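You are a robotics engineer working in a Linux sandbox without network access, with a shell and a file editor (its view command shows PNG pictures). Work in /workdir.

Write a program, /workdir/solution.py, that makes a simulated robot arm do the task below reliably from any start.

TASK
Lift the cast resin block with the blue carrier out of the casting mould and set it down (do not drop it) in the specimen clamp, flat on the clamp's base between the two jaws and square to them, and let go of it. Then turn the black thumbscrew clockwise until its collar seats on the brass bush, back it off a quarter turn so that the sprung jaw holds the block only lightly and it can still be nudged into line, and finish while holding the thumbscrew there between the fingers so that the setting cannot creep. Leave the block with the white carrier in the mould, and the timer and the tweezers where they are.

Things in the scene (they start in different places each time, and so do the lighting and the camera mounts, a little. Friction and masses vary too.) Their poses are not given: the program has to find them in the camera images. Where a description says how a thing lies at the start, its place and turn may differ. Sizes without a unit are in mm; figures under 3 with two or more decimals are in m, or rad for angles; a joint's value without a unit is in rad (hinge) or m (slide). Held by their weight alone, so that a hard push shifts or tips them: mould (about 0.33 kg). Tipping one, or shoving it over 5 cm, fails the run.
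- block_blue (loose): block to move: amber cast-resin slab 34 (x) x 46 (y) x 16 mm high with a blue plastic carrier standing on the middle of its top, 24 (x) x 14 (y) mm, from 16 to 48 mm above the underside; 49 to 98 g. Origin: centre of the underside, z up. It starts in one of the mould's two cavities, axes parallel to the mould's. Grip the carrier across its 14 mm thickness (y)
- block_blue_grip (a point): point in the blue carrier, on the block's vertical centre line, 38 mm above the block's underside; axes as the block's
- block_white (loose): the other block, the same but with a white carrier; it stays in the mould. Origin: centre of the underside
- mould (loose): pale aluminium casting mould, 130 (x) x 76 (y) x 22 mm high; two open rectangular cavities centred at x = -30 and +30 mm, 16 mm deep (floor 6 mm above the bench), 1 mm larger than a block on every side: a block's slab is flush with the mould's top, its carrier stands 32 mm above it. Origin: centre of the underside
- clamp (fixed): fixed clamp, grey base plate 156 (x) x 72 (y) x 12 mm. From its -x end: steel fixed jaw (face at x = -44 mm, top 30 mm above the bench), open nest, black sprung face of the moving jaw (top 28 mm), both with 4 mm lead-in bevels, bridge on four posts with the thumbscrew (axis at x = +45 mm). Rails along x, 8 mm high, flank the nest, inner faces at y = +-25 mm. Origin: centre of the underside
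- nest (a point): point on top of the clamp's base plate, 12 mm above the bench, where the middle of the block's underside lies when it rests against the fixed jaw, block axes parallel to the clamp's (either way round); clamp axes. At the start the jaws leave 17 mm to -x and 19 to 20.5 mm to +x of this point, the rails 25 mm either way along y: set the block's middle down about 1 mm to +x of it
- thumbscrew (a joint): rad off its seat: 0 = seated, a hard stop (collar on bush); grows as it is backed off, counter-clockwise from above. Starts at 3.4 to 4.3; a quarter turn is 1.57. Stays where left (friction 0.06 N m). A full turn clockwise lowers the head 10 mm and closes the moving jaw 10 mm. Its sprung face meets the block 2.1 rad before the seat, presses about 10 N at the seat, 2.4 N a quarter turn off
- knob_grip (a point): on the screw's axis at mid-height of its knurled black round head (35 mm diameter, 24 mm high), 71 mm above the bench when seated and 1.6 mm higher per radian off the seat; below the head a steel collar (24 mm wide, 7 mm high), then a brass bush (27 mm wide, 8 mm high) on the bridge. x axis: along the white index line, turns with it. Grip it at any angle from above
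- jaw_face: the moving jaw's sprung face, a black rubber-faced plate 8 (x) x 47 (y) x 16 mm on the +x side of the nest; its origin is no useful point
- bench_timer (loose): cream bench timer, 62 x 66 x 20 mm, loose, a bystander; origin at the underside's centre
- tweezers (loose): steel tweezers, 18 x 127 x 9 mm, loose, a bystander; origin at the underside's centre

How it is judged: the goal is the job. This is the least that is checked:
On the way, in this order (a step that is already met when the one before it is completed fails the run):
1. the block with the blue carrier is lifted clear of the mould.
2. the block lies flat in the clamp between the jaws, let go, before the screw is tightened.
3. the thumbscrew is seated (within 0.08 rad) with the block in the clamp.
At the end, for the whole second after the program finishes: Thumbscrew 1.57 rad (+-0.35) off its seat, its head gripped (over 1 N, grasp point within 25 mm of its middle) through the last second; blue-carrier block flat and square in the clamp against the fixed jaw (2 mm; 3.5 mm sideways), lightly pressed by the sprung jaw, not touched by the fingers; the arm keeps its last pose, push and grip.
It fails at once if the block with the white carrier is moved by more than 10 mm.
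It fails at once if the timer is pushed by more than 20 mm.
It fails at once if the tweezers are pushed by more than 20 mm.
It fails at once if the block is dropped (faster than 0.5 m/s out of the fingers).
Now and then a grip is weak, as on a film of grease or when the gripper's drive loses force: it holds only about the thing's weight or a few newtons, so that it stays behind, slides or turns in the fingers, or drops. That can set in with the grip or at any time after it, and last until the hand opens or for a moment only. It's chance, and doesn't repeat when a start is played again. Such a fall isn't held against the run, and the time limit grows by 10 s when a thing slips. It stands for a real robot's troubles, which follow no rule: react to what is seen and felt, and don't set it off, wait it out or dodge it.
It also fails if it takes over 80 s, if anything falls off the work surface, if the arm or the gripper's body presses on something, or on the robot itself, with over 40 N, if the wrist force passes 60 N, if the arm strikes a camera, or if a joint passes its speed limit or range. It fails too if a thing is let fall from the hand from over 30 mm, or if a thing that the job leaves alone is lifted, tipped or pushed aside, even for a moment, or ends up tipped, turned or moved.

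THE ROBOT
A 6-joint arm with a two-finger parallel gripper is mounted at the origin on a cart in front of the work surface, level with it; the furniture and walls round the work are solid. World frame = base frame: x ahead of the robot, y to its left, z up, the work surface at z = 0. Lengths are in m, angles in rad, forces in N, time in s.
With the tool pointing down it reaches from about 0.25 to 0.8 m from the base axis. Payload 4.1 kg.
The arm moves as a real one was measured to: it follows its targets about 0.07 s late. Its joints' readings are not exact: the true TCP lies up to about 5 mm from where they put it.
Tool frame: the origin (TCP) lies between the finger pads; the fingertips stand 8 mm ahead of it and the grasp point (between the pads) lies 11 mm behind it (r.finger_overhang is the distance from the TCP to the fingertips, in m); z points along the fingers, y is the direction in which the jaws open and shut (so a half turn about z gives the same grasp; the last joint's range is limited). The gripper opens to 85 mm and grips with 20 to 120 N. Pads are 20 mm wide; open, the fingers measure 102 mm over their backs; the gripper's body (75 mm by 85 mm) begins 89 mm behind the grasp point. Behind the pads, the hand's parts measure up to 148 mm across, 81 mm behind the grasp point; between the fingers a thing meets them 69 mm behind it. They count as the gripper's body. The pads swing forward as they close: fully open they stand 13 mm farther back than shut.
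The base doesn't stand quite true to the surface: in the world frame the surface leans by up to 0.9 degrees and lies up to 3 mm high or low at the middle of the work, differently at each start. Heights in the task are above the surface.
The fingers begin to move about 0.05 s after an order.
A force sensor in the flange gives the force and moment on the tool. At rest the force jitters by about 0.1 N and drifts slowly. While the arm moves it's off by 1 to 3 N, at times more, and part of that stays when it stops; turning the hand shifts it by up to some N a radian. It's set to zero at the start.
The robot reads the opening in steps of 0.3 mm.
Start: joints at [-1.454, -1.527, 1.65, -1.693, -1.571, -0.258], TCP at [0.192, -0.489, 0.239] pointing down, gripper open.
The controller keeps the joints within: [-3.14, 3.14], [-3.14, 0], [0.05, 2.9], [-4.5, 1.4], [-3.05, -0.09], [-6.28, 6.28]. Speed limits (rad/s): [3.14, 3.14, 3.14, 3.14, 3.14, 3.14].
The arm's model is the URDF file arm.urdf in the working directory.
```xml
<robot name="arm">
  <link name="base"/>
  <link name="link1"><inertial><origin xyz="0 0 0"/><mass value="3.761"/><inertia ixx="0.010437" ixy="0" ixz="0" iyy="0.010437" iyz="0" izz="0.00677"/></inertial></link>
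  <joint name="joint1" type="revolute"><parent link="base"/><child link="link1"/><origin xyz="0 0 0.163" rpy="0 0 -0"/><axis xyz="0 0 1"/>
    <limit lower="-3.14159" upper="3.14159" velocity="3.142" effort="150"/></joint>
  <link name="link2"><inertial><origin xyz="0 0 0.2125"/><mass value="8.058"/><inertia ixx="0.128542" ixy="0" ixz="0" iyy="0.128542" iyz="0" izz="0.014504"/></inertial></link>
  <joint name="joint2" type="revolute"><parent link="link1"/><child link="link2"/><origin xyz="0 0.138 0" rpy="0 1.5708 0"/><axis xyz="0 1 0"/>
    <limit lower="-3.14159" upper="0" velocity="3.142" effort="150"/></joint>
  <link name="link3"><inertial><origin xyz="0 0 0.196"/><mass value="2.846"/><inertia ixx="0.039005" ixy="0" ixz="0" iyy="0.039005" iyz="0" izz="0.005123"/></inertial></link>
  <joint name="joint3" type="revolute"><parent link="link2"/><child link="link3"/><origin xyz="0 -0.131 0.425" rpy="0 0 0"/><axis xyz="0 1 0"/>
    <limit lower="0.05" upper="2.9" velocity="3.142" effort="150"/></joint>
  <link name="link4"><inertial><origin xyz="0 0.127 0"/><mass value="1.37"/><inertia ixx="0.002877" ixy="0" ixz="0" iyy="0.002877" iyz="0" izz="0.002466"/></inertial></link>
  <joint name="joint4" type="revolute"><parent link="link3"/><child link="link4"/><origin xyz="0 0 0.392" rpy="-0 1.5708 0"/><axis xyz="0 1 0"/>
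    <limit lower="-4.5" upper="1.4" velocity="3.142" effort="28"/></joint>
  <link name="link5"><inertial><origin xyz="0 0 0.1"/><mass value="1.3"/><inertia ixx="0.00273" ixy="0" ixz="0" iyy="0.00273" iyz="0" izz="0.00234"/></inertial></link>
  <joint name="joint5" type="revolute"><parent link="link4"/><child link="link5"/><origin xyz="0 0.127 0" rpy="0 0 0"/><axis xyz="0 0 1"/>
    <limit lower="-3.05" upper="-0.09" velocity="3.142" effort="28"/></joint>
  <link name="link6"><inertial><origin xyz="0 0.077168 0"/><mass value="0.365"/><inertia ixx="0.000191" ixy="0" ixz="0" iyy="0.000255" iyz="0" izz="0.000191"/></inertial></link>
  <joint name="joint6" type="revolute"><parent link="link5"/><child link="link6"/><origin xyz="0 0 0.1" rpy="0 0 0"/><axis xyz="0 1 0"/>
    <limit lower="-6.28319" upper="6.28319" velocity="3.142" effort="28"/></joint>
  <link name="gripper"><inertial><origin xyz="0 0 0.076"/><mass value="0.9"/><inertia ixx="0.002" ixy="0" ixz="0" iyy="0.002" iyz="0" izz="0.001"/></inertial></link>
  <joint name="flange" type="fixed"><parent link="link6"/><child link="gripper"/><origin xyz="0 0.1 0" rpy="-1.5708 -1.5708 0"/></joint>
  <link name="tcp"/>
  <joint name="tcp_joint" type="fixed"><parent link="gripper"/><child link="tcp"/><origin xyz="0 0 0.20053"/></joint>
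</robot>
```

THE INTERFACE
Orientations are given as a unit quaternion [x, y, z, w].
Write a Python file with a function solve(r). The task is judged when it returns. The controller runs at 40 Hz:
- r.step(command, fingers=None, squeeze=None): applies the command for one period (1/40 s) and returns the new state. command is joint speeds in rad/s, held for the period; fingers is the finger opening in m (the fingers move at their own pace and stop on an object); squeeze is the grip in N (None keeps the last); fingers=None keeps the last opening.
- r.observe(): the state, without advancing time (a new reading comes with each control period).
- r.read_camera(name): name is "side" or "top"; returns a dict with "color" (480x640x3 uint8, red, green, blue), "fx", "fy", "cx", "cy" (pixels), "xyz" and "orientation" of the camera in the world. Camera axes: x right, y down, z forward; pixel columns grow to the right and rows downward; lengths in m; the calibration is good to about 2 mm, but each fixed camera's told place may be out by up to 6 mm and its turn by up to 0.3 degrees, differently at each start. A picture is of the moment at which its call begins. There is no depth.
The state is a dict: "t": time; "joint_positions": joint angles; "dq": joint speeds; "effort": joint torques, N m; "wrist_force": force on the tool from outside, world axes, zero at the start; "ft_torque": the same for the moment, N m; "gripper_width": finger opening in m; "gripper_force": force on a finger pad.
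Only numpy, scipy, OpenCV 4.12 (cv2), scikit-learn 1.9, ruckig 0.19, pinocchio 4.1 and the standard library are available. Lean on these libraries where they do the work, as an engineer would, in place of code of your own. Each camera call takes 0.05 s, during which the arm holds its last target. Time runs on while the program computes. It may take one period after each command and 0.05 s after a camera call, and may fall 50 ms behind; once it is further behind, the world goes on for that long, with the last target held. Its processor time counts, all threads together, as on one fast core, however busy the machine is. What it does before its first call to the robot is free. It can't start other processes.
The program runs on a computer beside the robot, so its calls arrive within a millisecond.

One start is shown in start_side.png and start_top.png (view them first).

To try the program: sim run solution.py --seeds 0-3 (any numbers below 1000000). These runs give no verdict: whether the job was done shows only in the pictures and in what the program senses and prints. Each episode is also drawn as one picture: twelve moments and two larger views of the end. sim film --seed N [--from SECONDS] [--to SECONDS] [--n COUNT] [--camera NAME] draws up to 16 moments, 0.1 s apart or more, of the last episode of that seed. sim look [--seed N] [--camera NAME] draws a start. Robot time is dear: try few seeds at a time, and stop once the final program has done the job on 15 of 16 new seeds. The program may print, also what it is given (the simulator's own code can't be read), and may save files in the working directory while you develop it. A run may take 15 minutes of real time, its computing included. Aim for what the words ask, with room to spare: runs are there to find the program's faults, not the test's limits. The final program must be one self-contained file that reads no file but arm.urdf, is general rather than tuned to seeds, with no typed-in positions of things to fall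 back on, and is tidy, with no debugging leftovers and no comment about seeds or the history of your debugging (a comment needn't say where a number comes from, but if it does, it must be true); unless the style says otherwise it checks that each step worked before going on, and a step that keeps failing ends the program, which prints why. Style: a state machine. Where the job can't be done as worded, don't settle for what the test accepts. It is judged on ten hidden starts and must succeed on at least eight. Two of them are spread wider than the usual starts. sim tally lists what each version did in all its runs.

View /workdir/start_side.png

View /workdir/start_top.png

```bash
cd /workdir; ls -la; sim --help; sim run --help; sim look --help; sim film --help; nproc; python3 -V
```

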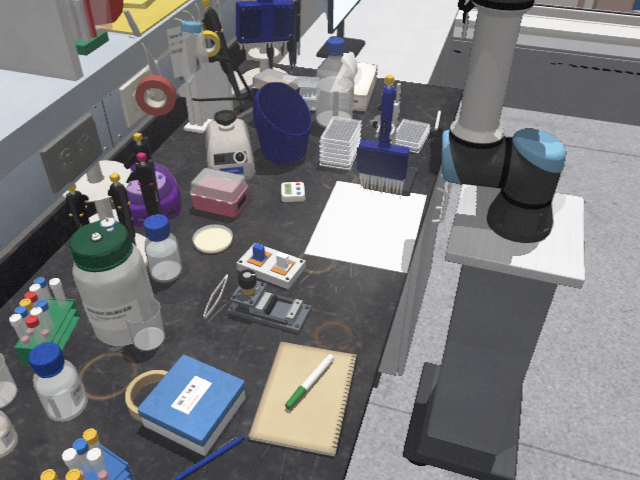

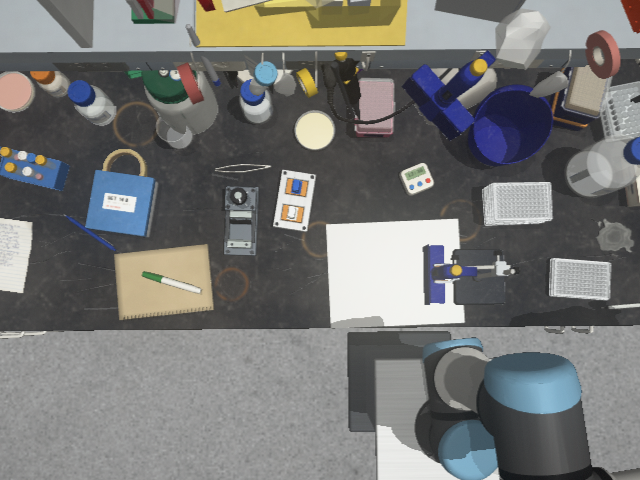

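```text
total 920
drwxr-xr-x  3 agent agent   4096 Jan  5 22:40 .
drwxr-xr-x 23 root  root    4096 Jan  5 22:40 ..
-rw-r--r--  1 agent agent   2854 Jan  1  1970 arm.urdf
drwxr-xr-x  2 agent agent   4096 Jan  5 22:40 pics
-rw-r--r--  1 agent agent 504799 Jan  1  1970 start_side.png
-rw-r--r--  1 agent agent 416402 Jan  1  1970 start_top.png
usage: sim [-h] {run,look,film,tally} ...

positional arguments:
  {run,look,film,tally}

options:
  -h, --help            show this help message and exit
usage: sim run [-h] [--seeds SEEDS] [--film] program

positional arguments:
  program

options:
  -h, --help     show this help message and exit
  --seeds SEEDS
  --film
usage: sim look [-h] [--seed SEED] [--camera CAMERA]

options:
  -h, --help       show this help message and exit
  --seed SEED
  --camera CAMERA
usage: sim film [-h] [--seed SEED] [--from START] [--to STOP] [--n N]
                [--camera CAMERA]

options:
  -h, --help       show this help message and exit
  --seed SEED
  --from START
  --to STOP
  --n N
  --camera CAMERA
4
Python 3.13.15
```

```bash
cd /workdir; ls -la . pics; sim tally; for s in 1 2 3; do sim look --seed $s; done; ls pics; pip list 2>/dev/null
```

```text
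.:
total 920
drwxr-xr-x  3 agent agent   4096 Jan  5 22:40 .
drwxr-xr-x 23 root  root    4096 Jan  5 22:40 ..
-rw-r--r--  1 agent agent   2854 Jan  1  1970 arm.urdf
drwxr-xr-x  2 agent agent   4096 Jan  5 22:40 pics
-rw-r--r--  1 agent agent 504799 Jan  1  1970 start_side.png
-rw-r--r--  1 agent agent 416402 Jan  1  1970 start_top.png

pics:
total 8
drwxr-xr-x 2 agent agent 4096 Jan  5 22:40 .
drwxr-xr-x 3 agent agent 4096 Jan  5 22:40 ..
no runs yet
picture: /workdir/pics/look_1.png
picture: /workdir/pics/look_2.png
picture: /workdir/pics/look_3.png
look_1.png
look_2.png
look_3.png
```

View /workdir/pics/look_1.png

View /workdir/pics/look_2.png

View /workdir/pics/look_3.png

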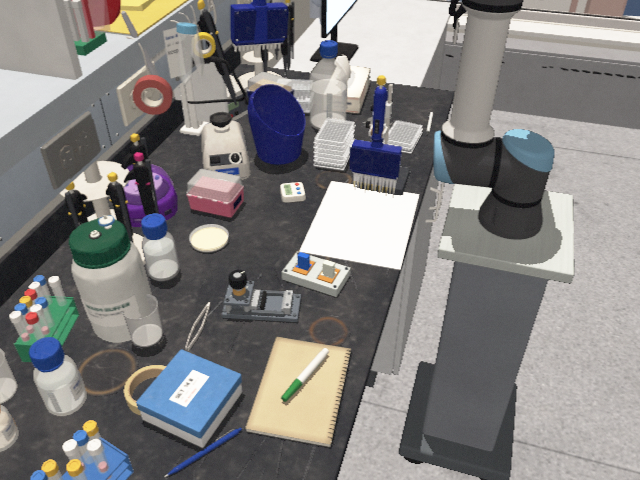

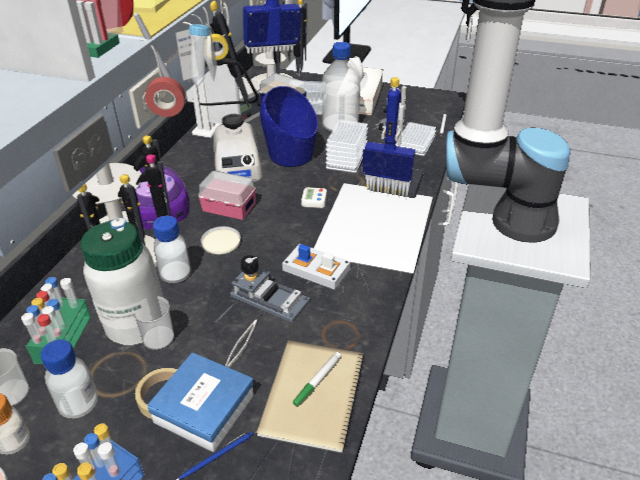

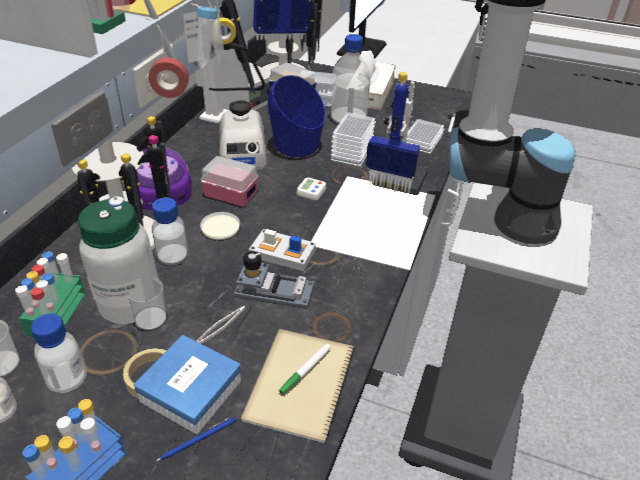

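```bash
cd /workdir; mkdir -p data dev; cat > dev/capture.py <<'E'
import pickle, os, numpy as np
def solve(r):
    d={'state':r.observe()}
    for n in ('top','side'):
        d[n]=[r.read_camera(n) for _ in range(3)]
    k=len([f for f in os.listdir('/workdir/data') if f.startswith('cap')])
    tag='%06d'%int(abs(d['top'][0]['xyz'][0]*1e7)%1e6)
    pickle.dump(d,open('/workdir/data/cap_%s.pkl'%tag,'wb'))
    print(tag, r.finger_overhang, [a for a in dir(r) if not a.startswith('_')])
    print(d['state'])
    for n in ('top','side'):
        print({k:v for k,v in d[n][0].items() if k!='color'})
E
time sim run dev/capture.py --seeds 0-7; ls data pics
```

```text
seed 0: ran (1.6 s)
  peaks (forces smoothed over 0.04 s; joint_speed as a share of its limit): {'wrist_N': 0.02, 'joint_speed': 0.0}
  printed:
    830806 0.008 ['MotionError', 'finger_overhang', 'observe', 'read_camera', 'step']
    {'t': 0.0, 'joint_positions': array([-1.4541  , -1.527096,  1.649604, -1.6932  , -1.5708  , -0.258108]), 'dq': array([ 4.95188058e-05, -4.29080246e-04, -8.07912723e-04, -5.53862913e-04,
           -6.56429637e-04, -2.02107161e-04]), 'effort': array([-1.25402088e-01, -2.44001259e+01, -2.29762022e+01, -2.54098385e+00,
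           -8.16341160e-03,  9.31235328e-03]), 'wrist_force': array([0., 0., 0.]), 'ft_torque': array([-3.74850963e-05, -5.27427280e-04,  3.19046247e-04]), 'gripper_force': 0.0, 'gripper_width': 0.08553999999999999}
    {'fx': 640.7016875514038, 'fy': 640.7016875514038, 'cx': 317.7983687462176, 'cy': 237.55826134328908, 'xyz': array([0.28308067, 0.30290053, 1.43313541]), 'orientation': array([ 0.7067195 , -0.70511178,  0.03860921, -0.04329263])}
    {'fx': 611.0056113292145, 'fy': 611.0056113292145, 'cx': 311.08047978408496, 'cy': 236.62126076176995, 'xyz': array([0.07840985, 1.26119202, 0.90691593]), 'orientation': array([-0.14376766,  0.89035128, -0.4252234 ,  0.07609549])}
seed 1: ran (1.6 s)
  peaks (forces smoothed over 0.04 s; joint_speed as a share of its limit): {'wrist_N': 0.02, 'joint_speed': 0.0}
  printed:
    002038 0.008 ['MotionError', 'finger_overhang', 'observe', 'read_camera', 'step']
    {'t': 0.0, 'joint_positions': array([-1.4541  , -1.527096,  1.649604, -1.6932  , -1.5708  , -0.258096]), 'dq': array([ 0.00022266, -0.0001323 , -0.0003413 ,  0.00019697,  0.00063031,
            0.0005312 ]), 'effort': array([ 3.30967370e-01, -2.47456924e+01, -2.29306100e+01, -2.52411023e+00,
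            3.98145427e-02,  2.17486198e-02]), 'wrist_force': array([0., 0., 0.]), 'ft_torque': array([0.00611318, 0.00407522, 0.00230351]), 'gripper_force': 0.0, 'gripper_width': 0.08553999999999999}
    {'fx': 640.7016875514038, 'fy': 640.7016875514038, 'cx': 317.7983687462176, 'cy': 237.55826134328908, 'xyz': array([0.30020388, 0.3053465 , 1.42743245]), 'orientation': array([-0.6998077 ,  0.71320121, -0.03053767,  0.0260894 ])}
    {'fx': 611.0056113292145, 'fy': 611.0056113292145, 'cx': 311.08047978408496, 'cy': 236.62126076176995, 'xyz': array([0.10720114, 1.27447859, 0.92241949]), 'orientation': array([-0.14018467,  0.89333907, -0.42233797,  0.06264342])}
seed 2: ran (1.6 s)
  peaks (forces smoothed over 0.04 s; joint_speed as a share of its limit): {'wrist_N': 0.02, 'joint_speed': 0.0}
  printed:
    649184 0.008 ['MotionError', 'finger_overhang', 'observe', 'read_camera', 'step']
    {'t': 0.0, 'joint_positions': array([-1.4541  , -1.527096,  1.649604, -1.6932  , -1.5708  , -0.258096]), 'dq': array([-4.79507851e-04, -3.52470428e-05, -1.77734946e-04,  5.38293673e-04,
            1.03576650e-04, -5.73207637e-04]), 'effort': array([-2.30850453e-01, -2.43808814e+01, -2.29841039e+01, -2.54445154e+00,
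           -1.12271995e-02, -1.68515641e-02]), 'wrist_force': array([0., 0., 0.]), 'ft_torque': array([-9.38442808e-05,  8.88111799e-04,  6.69719292e-04]), 'gripper_force': 0.0, 'gripper_width': 0.08553999999999999}
    {'fx': 640.7016875514038, 'fy': 640.7016875514038, 'cx': 317.7983687462176, 'cy': 237.55826134328908, 'xyz': array([0.26491843, 0.28151594, 1.45359941]), 'orientation': array([-0.69516334,  0.71649827, -0.03551019,  0.04601286])}
    {'fx': 611.0056113292145, 'fy': 611.0056113292145, 'cx': 311.08047978408496, 'cy': 236.62126076176995, 'xyz': array([0.09841308, 1.25910914, 0.9229426 ]), 'orientation': array([-0.14293647,  0.89438294, -0.4159761 ,  0.08131554])}
seed 3: ran (1.6 s)
  peaks (forces smoothed over 0.04 s; joint_speed as a share of its limit): {'wrist_N': 0.03, 'joint_speed': 0.0}
  printed:
    624551 0.008 ['MotionError', 'finger_overhang', 'observe', 'read_camera', 'step']
    {'t': 0.0, 'joint_positions': array([-1.4541  , -1.527096,  1.649604, -1.6932  , -1.5708  , -0.258096]), 'dq': array([-3.40307580e-04,  2.25002138e-04,  2.25602855e-04,  1.92632965e-04,
            4.22524224e-04, -6.07247054e-05]), 'effort': array([-4.14299104e-01, -2.47179062e+01, -2.29557271e+01, -2.50506209e+00,
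           -1.95500506e-02, -3.28555566e-03]), 'wrist_force': array([0., 0., 0.]), 'ft_torque': array([-0.00481257,  0.00075378,  0.00366874]), 'gripper_force': 0.0, 'gripper_width': 0.08553999999999999}
    {'fx': 640.7016875514038, 'fy': 640.7016875514038, 'cx': 317.7983687462176, 'cy': 237.55826134328908, 'xyz': array([0.2624552 , 0.28997354, 1.44489629]), 'orientation': array([-0.70139526,  0.71046001, -0.03787891,  0.04308653])}
    {'fx': 611.0056113292145, 'fy': 611.0056113292145, 'cx': 311.08047978408496, 'cy': 236.62126076176995, 'xyz': array([0.0642548 , 1.26228666, 0.90750884]), 'orientation': array([-0.16939596,  0.88816339, -0.42031589,  0.07619292])}
seed 4: ran (1.6 s)
  peaks (forces smoothed over 0.04 s; joint_speed as a share of its limit): {'wrist_N': 0.02, 'joint_speed': 0.0}
  printed:
    972230 0.008 ['MotionError', 'finger_overhang', 'observe', 'read_camera', 'step']
    {'t': 0.0, 'joint_positions': array([-1.4541  , -1.527096,  1.649604, -1.6932  , -1.5708  , -0.258096]), 'dq': array([-5.49018939e-05,  3.44699093e-04, -6.36212570e-04, -1.08509713e-04,
           -6.77767850e-04,  2.55871319e-04]), 'effort': array([ 2.73666991e-01, -2.48764113e+01, -2.29404234e+01, -2.51523517e+00,
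           -1.05065779e-02, -1.27504153e-02]), 'wrist_force': array([0., 0., 0.]), 'ft_torque': array([ 0.00085371, -0.00159673,  0.00747189]), 'gripper_force': 0.0, 'gripper_width': 0.08553999999999999}
    {'fx': 640.7016875514038, 'fy': 640.7016875514038, 'cx': 317.7983687462176, 'cy': 237.55826134328908, 'xyz': array([0.29722308, 0.30615002, 1.42663113]), 'orientation': array([-0.69453917,  0.71736255, -0.04194737,  0.03530907])}
    {'fx': 611.0056113292145, 'fy': 611.0056113292145, 'cx': 311.08047978408496, 'cy': 236.62126076176995, 'xyz': array([0.09290447, 1.27743203, 0.92323427]), 'orientation': array([-0.16814794,  0.88469094, -0.42999136,  0.06446435])}
seed 5: ran (1.6 s)
  peaks (forces smoothed over 0.04 s; joint_speed as a share of its limit): {'wrist_N': 0.02, 'joint_speed': 0.0}
  printed:
    595001 0.008 ['MotionError', 'finger_overhang', 'observe', 'read_camera', 'step']
    {'t': 0.0, 'joint_positions': array([-1.4541  , -1.527096,  1.649604, -1.6932  , -1.5708  , -0.258108]), 'dq': array([-1.55145065e-05,  6.30335215e-04, -1.55894311e-04, -8.26689594e-04,
            4.10907310e-04, -9.73284460e-05]), 'effort': array([-2.12980889e-01, -2.43269908e+01, -2.30239288e+01, -2.52892557e+00,
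           -3.39516656e-02,  1.09190140e-02]), 'wrist_force': array([0., 0., 0.]), 'ft_torque': array([-0.00719088, -0.00252911, -0.00061348]), 'gripper_force': 0.0, 'gripper_width': 0.08553999999999999}
    {'fx': 640.7016875514038, 'fy': 640.7016875514038, 'cx': 317.7983687462176, 'cy': 237.55826134328908, 'xyz': array([0.25950018, 0.28385013, 1.45158217]), 'orientation': array([-0.69848691,  0.71294974, -0.03996771,  0.04713059])}
    {'fx': 611.0056113292145, 'fy': 611.0056113292145, 'cx': 311.08047978408496, 'cy': 236.62126076176995, 'xyz': array([0.10696713, 1.25178767, 0.91674911]), 'orientation': array([-0.13502368,  0.89844755, -0.41128751,  0.07350644])}
seed 6: ran (1.6 s)
  peaks (forces smoothed over 0.04 s; joint_speed as a share of its limit): {'wrist_N': 0.04, 'joint_speed': 0.0}
  printed:
    824353 0.008 ['MotionError', 'finger_overhang', 'observe', 'read_camera', 'step']
    {'t': 0.0, 'joint_positions': array([-1.4541  , -1.527096,  1.649604, -1.6932  , -1.5708  , -0.258096]), 'dq': array([ 0.00079716,  0.00096057,  0.00057367, -0.00101332,  0.00038249,
           -0.00039543]), 'effort': array([ 2.10038066e-01, -2.46564987e+01, -2.29583924e+01, -2.50249208e+00,
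            3.48476395e-02,  1.04830972e-02]), 'wrist_force': array([0., 0., 0.]), 'ft_torque': array([ 0.00088942, -0.00481225,  0.00331823]), 'gripper_force': 0.0, 'gripper_width': 0.08553999999999999}
    {'fx': 640.7016875514038, 'fy': 640.7016875514038, 'cx': 317.7983687462176, 'cy': 237.55826134328908, 'xyz': array([0.28243535, 0.28004523, 1.45738512]), 'orientation': array([ 0.71449104, -0.69787488,  0.0330391 , -0.03717016])}
    {'fx': 611.0056113292145, 'fy': 611.0056113292145, 'cx': 311.08047978408496, 'cy': 236.62126076176995, 'xyz': array([0.09091634, 1.26125612, 0.928894  ]), 'orientation': array([-0.15870585,  0.89407696, -0.41316553,  0.0687975 ])}
seed 7: ran (1.6 s)
  peaks (forces smoothed over 0.04 s; joint_speed as a share of its limit): {'wrist_N': 0.02, 'joint_speed': 0.0}
  printed:
    738037 0.008 ['MotionError', 'finger_overhang', 'observe', 'read_camera', 'step']
    {'t': 0.0, 'joint_positions': array([-1.4541  , -1.527096,  1.649604, -1.693212, -1.5708  , -0.258108]), 'dq': array([ 0.00011222,  0.00026431,  0.00056649, -0.00020815,  0.00146601,
           -0.00051276]), 'effort': array([ -0.36864818, -24.32291417, -23.00884883,  -2.49277005,
            -0.03684133,  -0.03241557]), 'wrist_force': array([0., 0., 0.]), 'ft_torque': array([ 0.00567088, -0.00197663, -0.00523594]), 'gripper_force': 0.0, 'gripper_width': 0.08553999999999999}
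    {'fx': 640.7016875514038, 'fy': 640.7016875514038, 'cx': 317.7983687462176, 'cy': 237.55826134328908, 'xyz': array([0.27380377, 0.29576947, 1.42298595]), 'orientation': array([-0.70070509,  0.71143152, -0.04232376,  0.03295866])}
    {'fx': 611.0056113292145, 'fy': 611.0056113292145, 'cx': 311.08047978408496, 'cy': 236.62126076176995, 'xyz': array([0.07367825, 1.23880217, 0.90077499]), 'orientation': array([-0.1637998 ,  0.8878457 , -0.42350784,  0.07443619])}
8 run
data:
cap_002038.pkl
cap_595001.pkl
cap_624551.pkl
cap_649184.pkl
cap_738037.pkl
cap_824353.pkl
cap_830806.pkl
cap_972230.pkl

pics:
look_1.png
look_2.png
look_3.png

real	0m23.626s
user	0m0.023s
sys	0m0.013s
```

```bash
cd /workdir/data; i=0; for t in 830806 002038 649184 624551 972230 595001 824353 738037; do [ -f cap_$t.pkl ] && mv cap_$t.pkl s$i.pkl; i=$((i+1)); done; cd ..
cat > dev/crops.py <<'E'
import pickle, numpy as np, cv2
from scipy.spatial.transform import Rotation as Ro
def proj(c,P):
    p=(np.asarray(P)-c['xyz'])@Ro.from_quat(c['orientation']).as_matrix()
    return np.stack([c['fx']*p[...,0]/p[...,2]+c['cx'],c['fy']*p[...,1]/p[...,2]+c['cy']],-1)
for n in ('top','side'):
    T=[]
    for s in range(8):
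        d=pickle.load(open(f'data/s{s}.pkl','rb'))
        im=np.mean([c['color'] for c in d[n]],0)
        if s==0: print(np.std(d[n][0]['color'].astype(float)-d[n][1]['color'])/1.414)
        u,v=proj(d[n][0],[0.49,0.41,0.02]).astype(int)
        T.append(cv2.resize(im[v-65:v+65,u-75:u+75].astype(np.uint8),None,fx=3.4,fy=3.4,interpolation=cv2.INTER_CUBIC))
    cv2.imwrite(f'pics/crop_{n}.png',np.vstack([np.hstack(T[:4]),np.hstack(T[4:])])[...,::-1])
E
python3 dev/crops.py
```

View /workdir/pics/crop_top.png

View /workdir/pics/crop_side.png

```text
0.8142369394318062
1.7728104638335673
```

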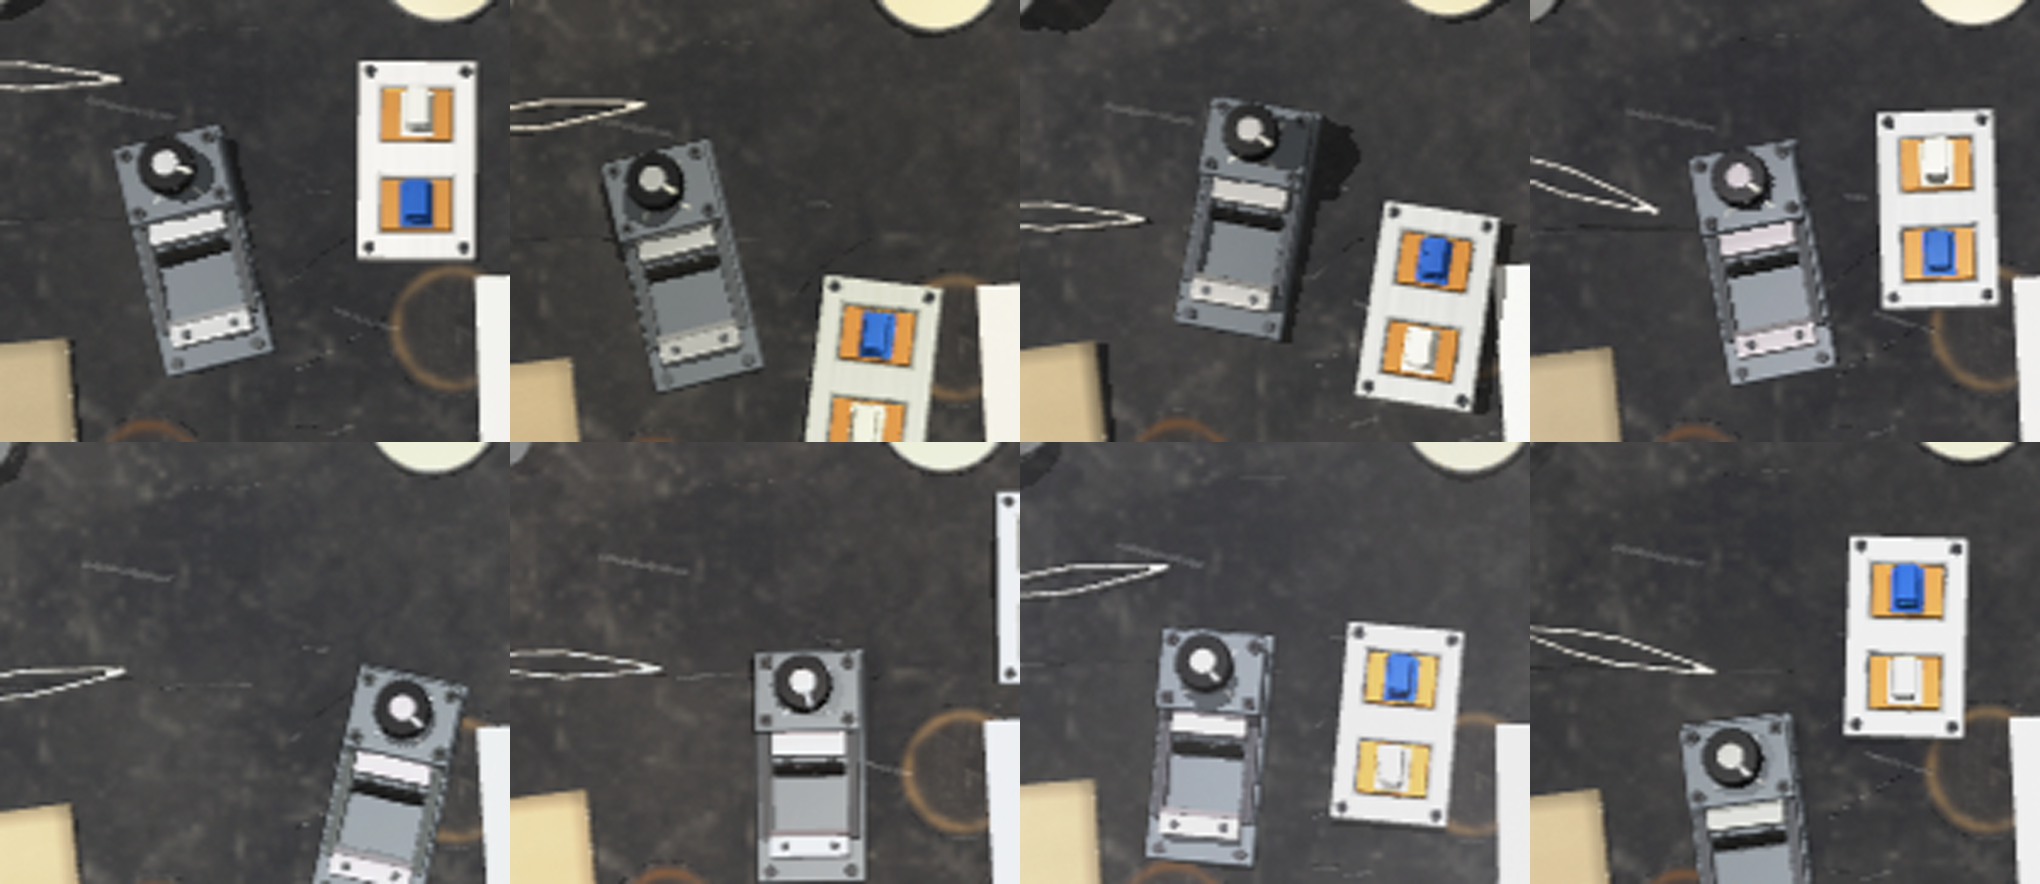

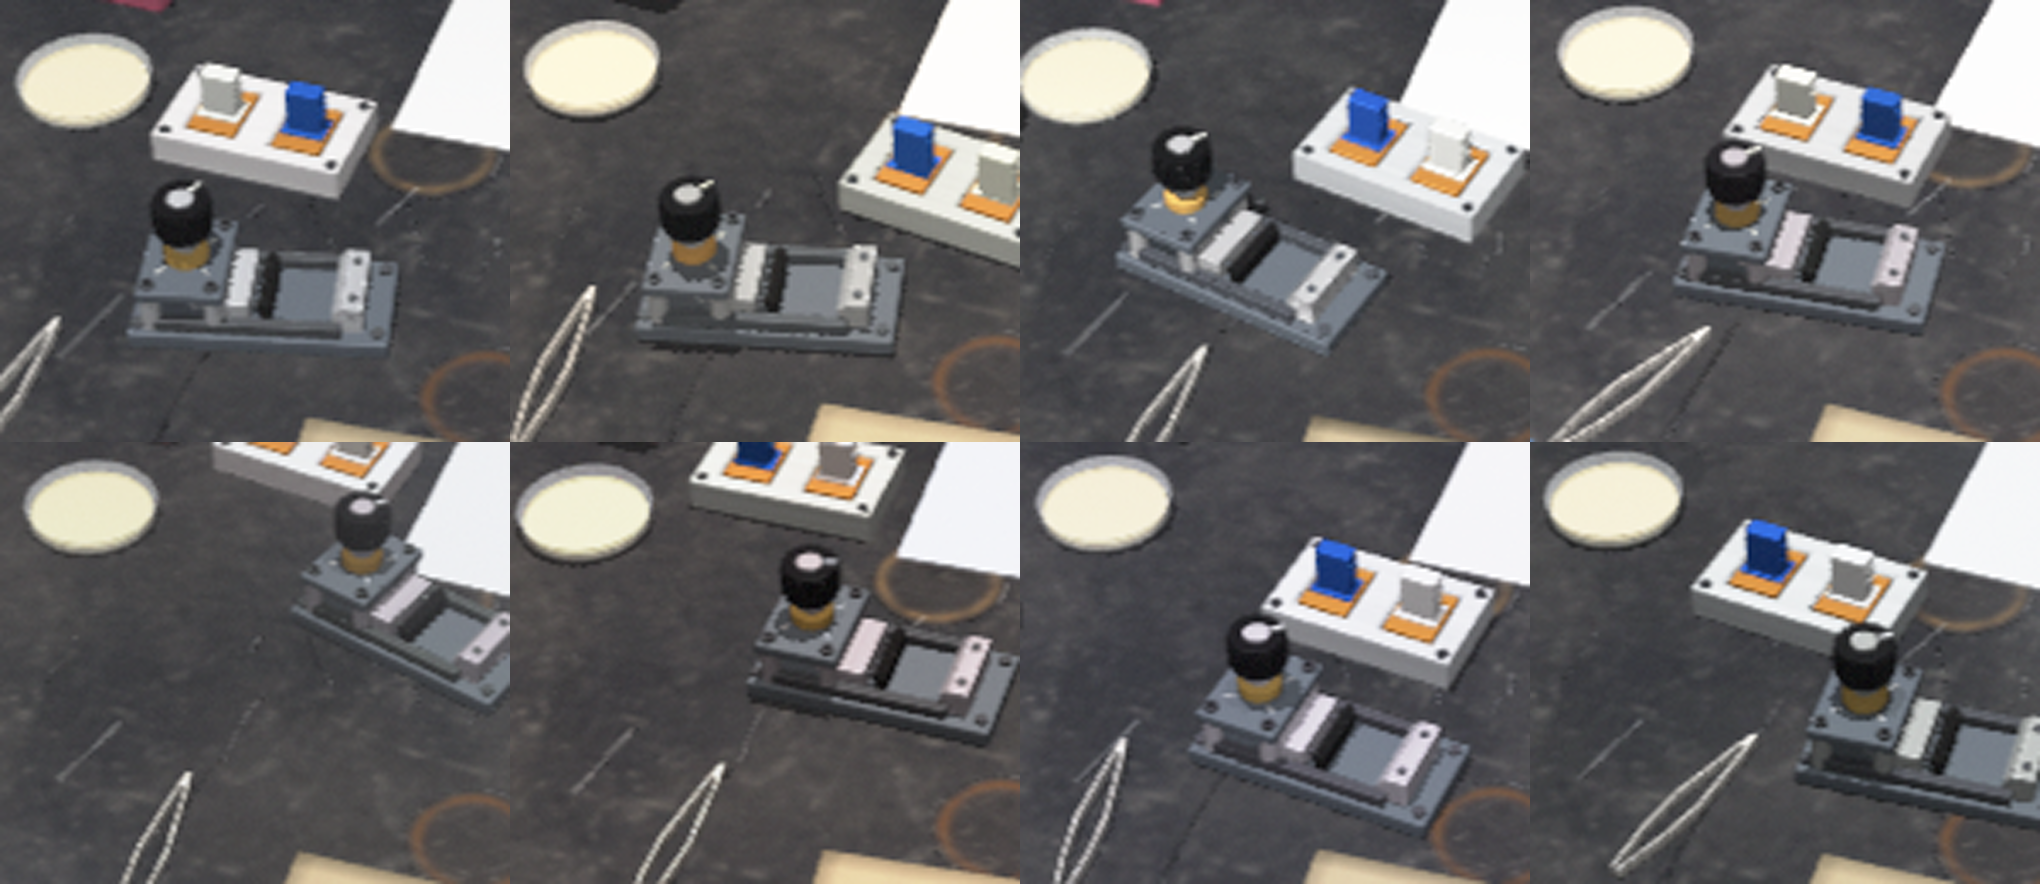

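```bash
cd /workdir; cat > dev/rect.py <<'E'
import pickle, numpy as np, cv2
from scipy.spatial.transform import Rotation as Ro
from scipy.optimize import minimize
def proj(c,P):
    p=(np.asarray(P)-c['xyz'])@Ro.from_quat(c['orientation']).as_matrix()
    return np.stack([c['fx']*p[...,0]/p[...,2]+c['cx'],c['fy']*p[...,1]/p[...,2]+c['cy']],-1)
def ray(c,uv): return Ro.from_quat(c['orientation']).apply([(uv[0]-c['cx'])/c['fx'],(uv[1]-c['cy'])/c['fy'],1])
def back(c,uv,z):
    d=ray(c,uv); return c['xyz']+d*(z-c['xyz'][2])/d[2]
def tri(a,ua,b,ub):
    d1,d2=ray(a,ua),ray(b,ub); t=np.linalg.lstsq(np.c_[d1,-d2],b['xyz']-a['xyz'],rcond=None)[0]
    return (a['xyz']+d1*t[0]).round(3),(b['xyz']+d2*t[1]).round(3)
def samp(c,im,P):
    uv=proj(c,P).astype(np.float32); return cv2.remap(im,uv[...,0],uv[...,1],cv2.INTER_CUBIC)
def grid(p,z,hx=.09,hy=.05,s=.0002):
    X,Y=np.meshgrid(np.arange(-hx,hx,s),np.arange(hy,-hy,-s)); c,n=np.cos(p[2]),np.sin(p[2])
    return np.stack([p[0]+c*X-n*Y,p[1]+n*X+c*Y,X*0+z],-1)
if __name__=='__main__':
    K=[(166,163),(652,180),(1249,128),(1740,177),(402,708),(802,681),(1203,661),(1731,757)]
    J=[(210,329),(699,344),(1231,295),(1775,340),(368,869),(809,846),(1198,826),None]
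    acc={z:[] for z in (.012,.030,.044,.089)}; ref=None; S=[]
    for s in range(7):
        d=pickle.load(open(f'data/s{s}.pkl','rb')); c=d['top'][0]
        im=np.mean([x['color'] for x in d['top']],0).astype(np.float32)
        u,v=proj(c,[0.49,0.41,0.02]).astype(int)
        f=lambda q:((q[0]%510+.5)/3.4-.5+u-75,(q[1]%442+.5)/3.4-.5+v-65)
        k=back(c,f(K[s]),.089); j=back(c,f(J[s]),.03); a=np.arctan2(*(k-j)[1::-1])
        p=np.array([k[0]-.045*np.cos(a),k[1]-.045*np.sin(a),a]); print(s,p,np.linalg.norm((k-j)[:2]))
        for z in acc: acc[z].append(samp(c,im,grid(p,z)))
    T=[]
    for z in acc:
        m=np.clip(np.mean(acc[z],0)*1.2,0,255).astype(np.uint8)
        for x in range(-80,81,10):
            cv2.line(m,(450+x*5,0),(450+x*5,40),(255,255,0)); cv2.putText(m,str(x),(438+x*5,52),0,.35,(255,255,0))
        for y in range(-40,41,10): cv2.line(m,(0,250-y*5),(40,250-y*5),(255,255,0))
        T.append(m)
    cv2.imwrite('pics/rect.png',np.vstack([np.hstack(T[:2]),np.hstack(T[2:])])[...,::-1])
    d=pickle.load(open('data/s0.pkl','rb'))
    cv2.imwrite('pics/both0.png',cv2.resize(np.hstack([d['top'][0]['color'],d['side'][0]['color']]),None,fx=1.5,fy=1.5)[...,::-1])
E
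python3 dev/rect.py
```

View /workdir/pics/rect.png

View /workdir/pics/both0.png

```text
0 [0.47466266 0.45158102 0.23121763] 0.10125371874607554
1 [0.4662995  0.46614723 0.21932179] 0.10012544438140053
2 [ 0.4971473   0.43030582 -0.19867773] 0.10156434531751118
3 [0.46429579 0.42654481 0.16748023] 0.0990001901075867
4 [ 0.40886308  0.32741721 -0.25793837] 0.09943741554890413
5 [ 0.4234709   0.38232922 -0.00978493] 0.10018129164399593
6 [ 0.43619199  0.45462149 -0.06748816] 0.10114765866122238
```

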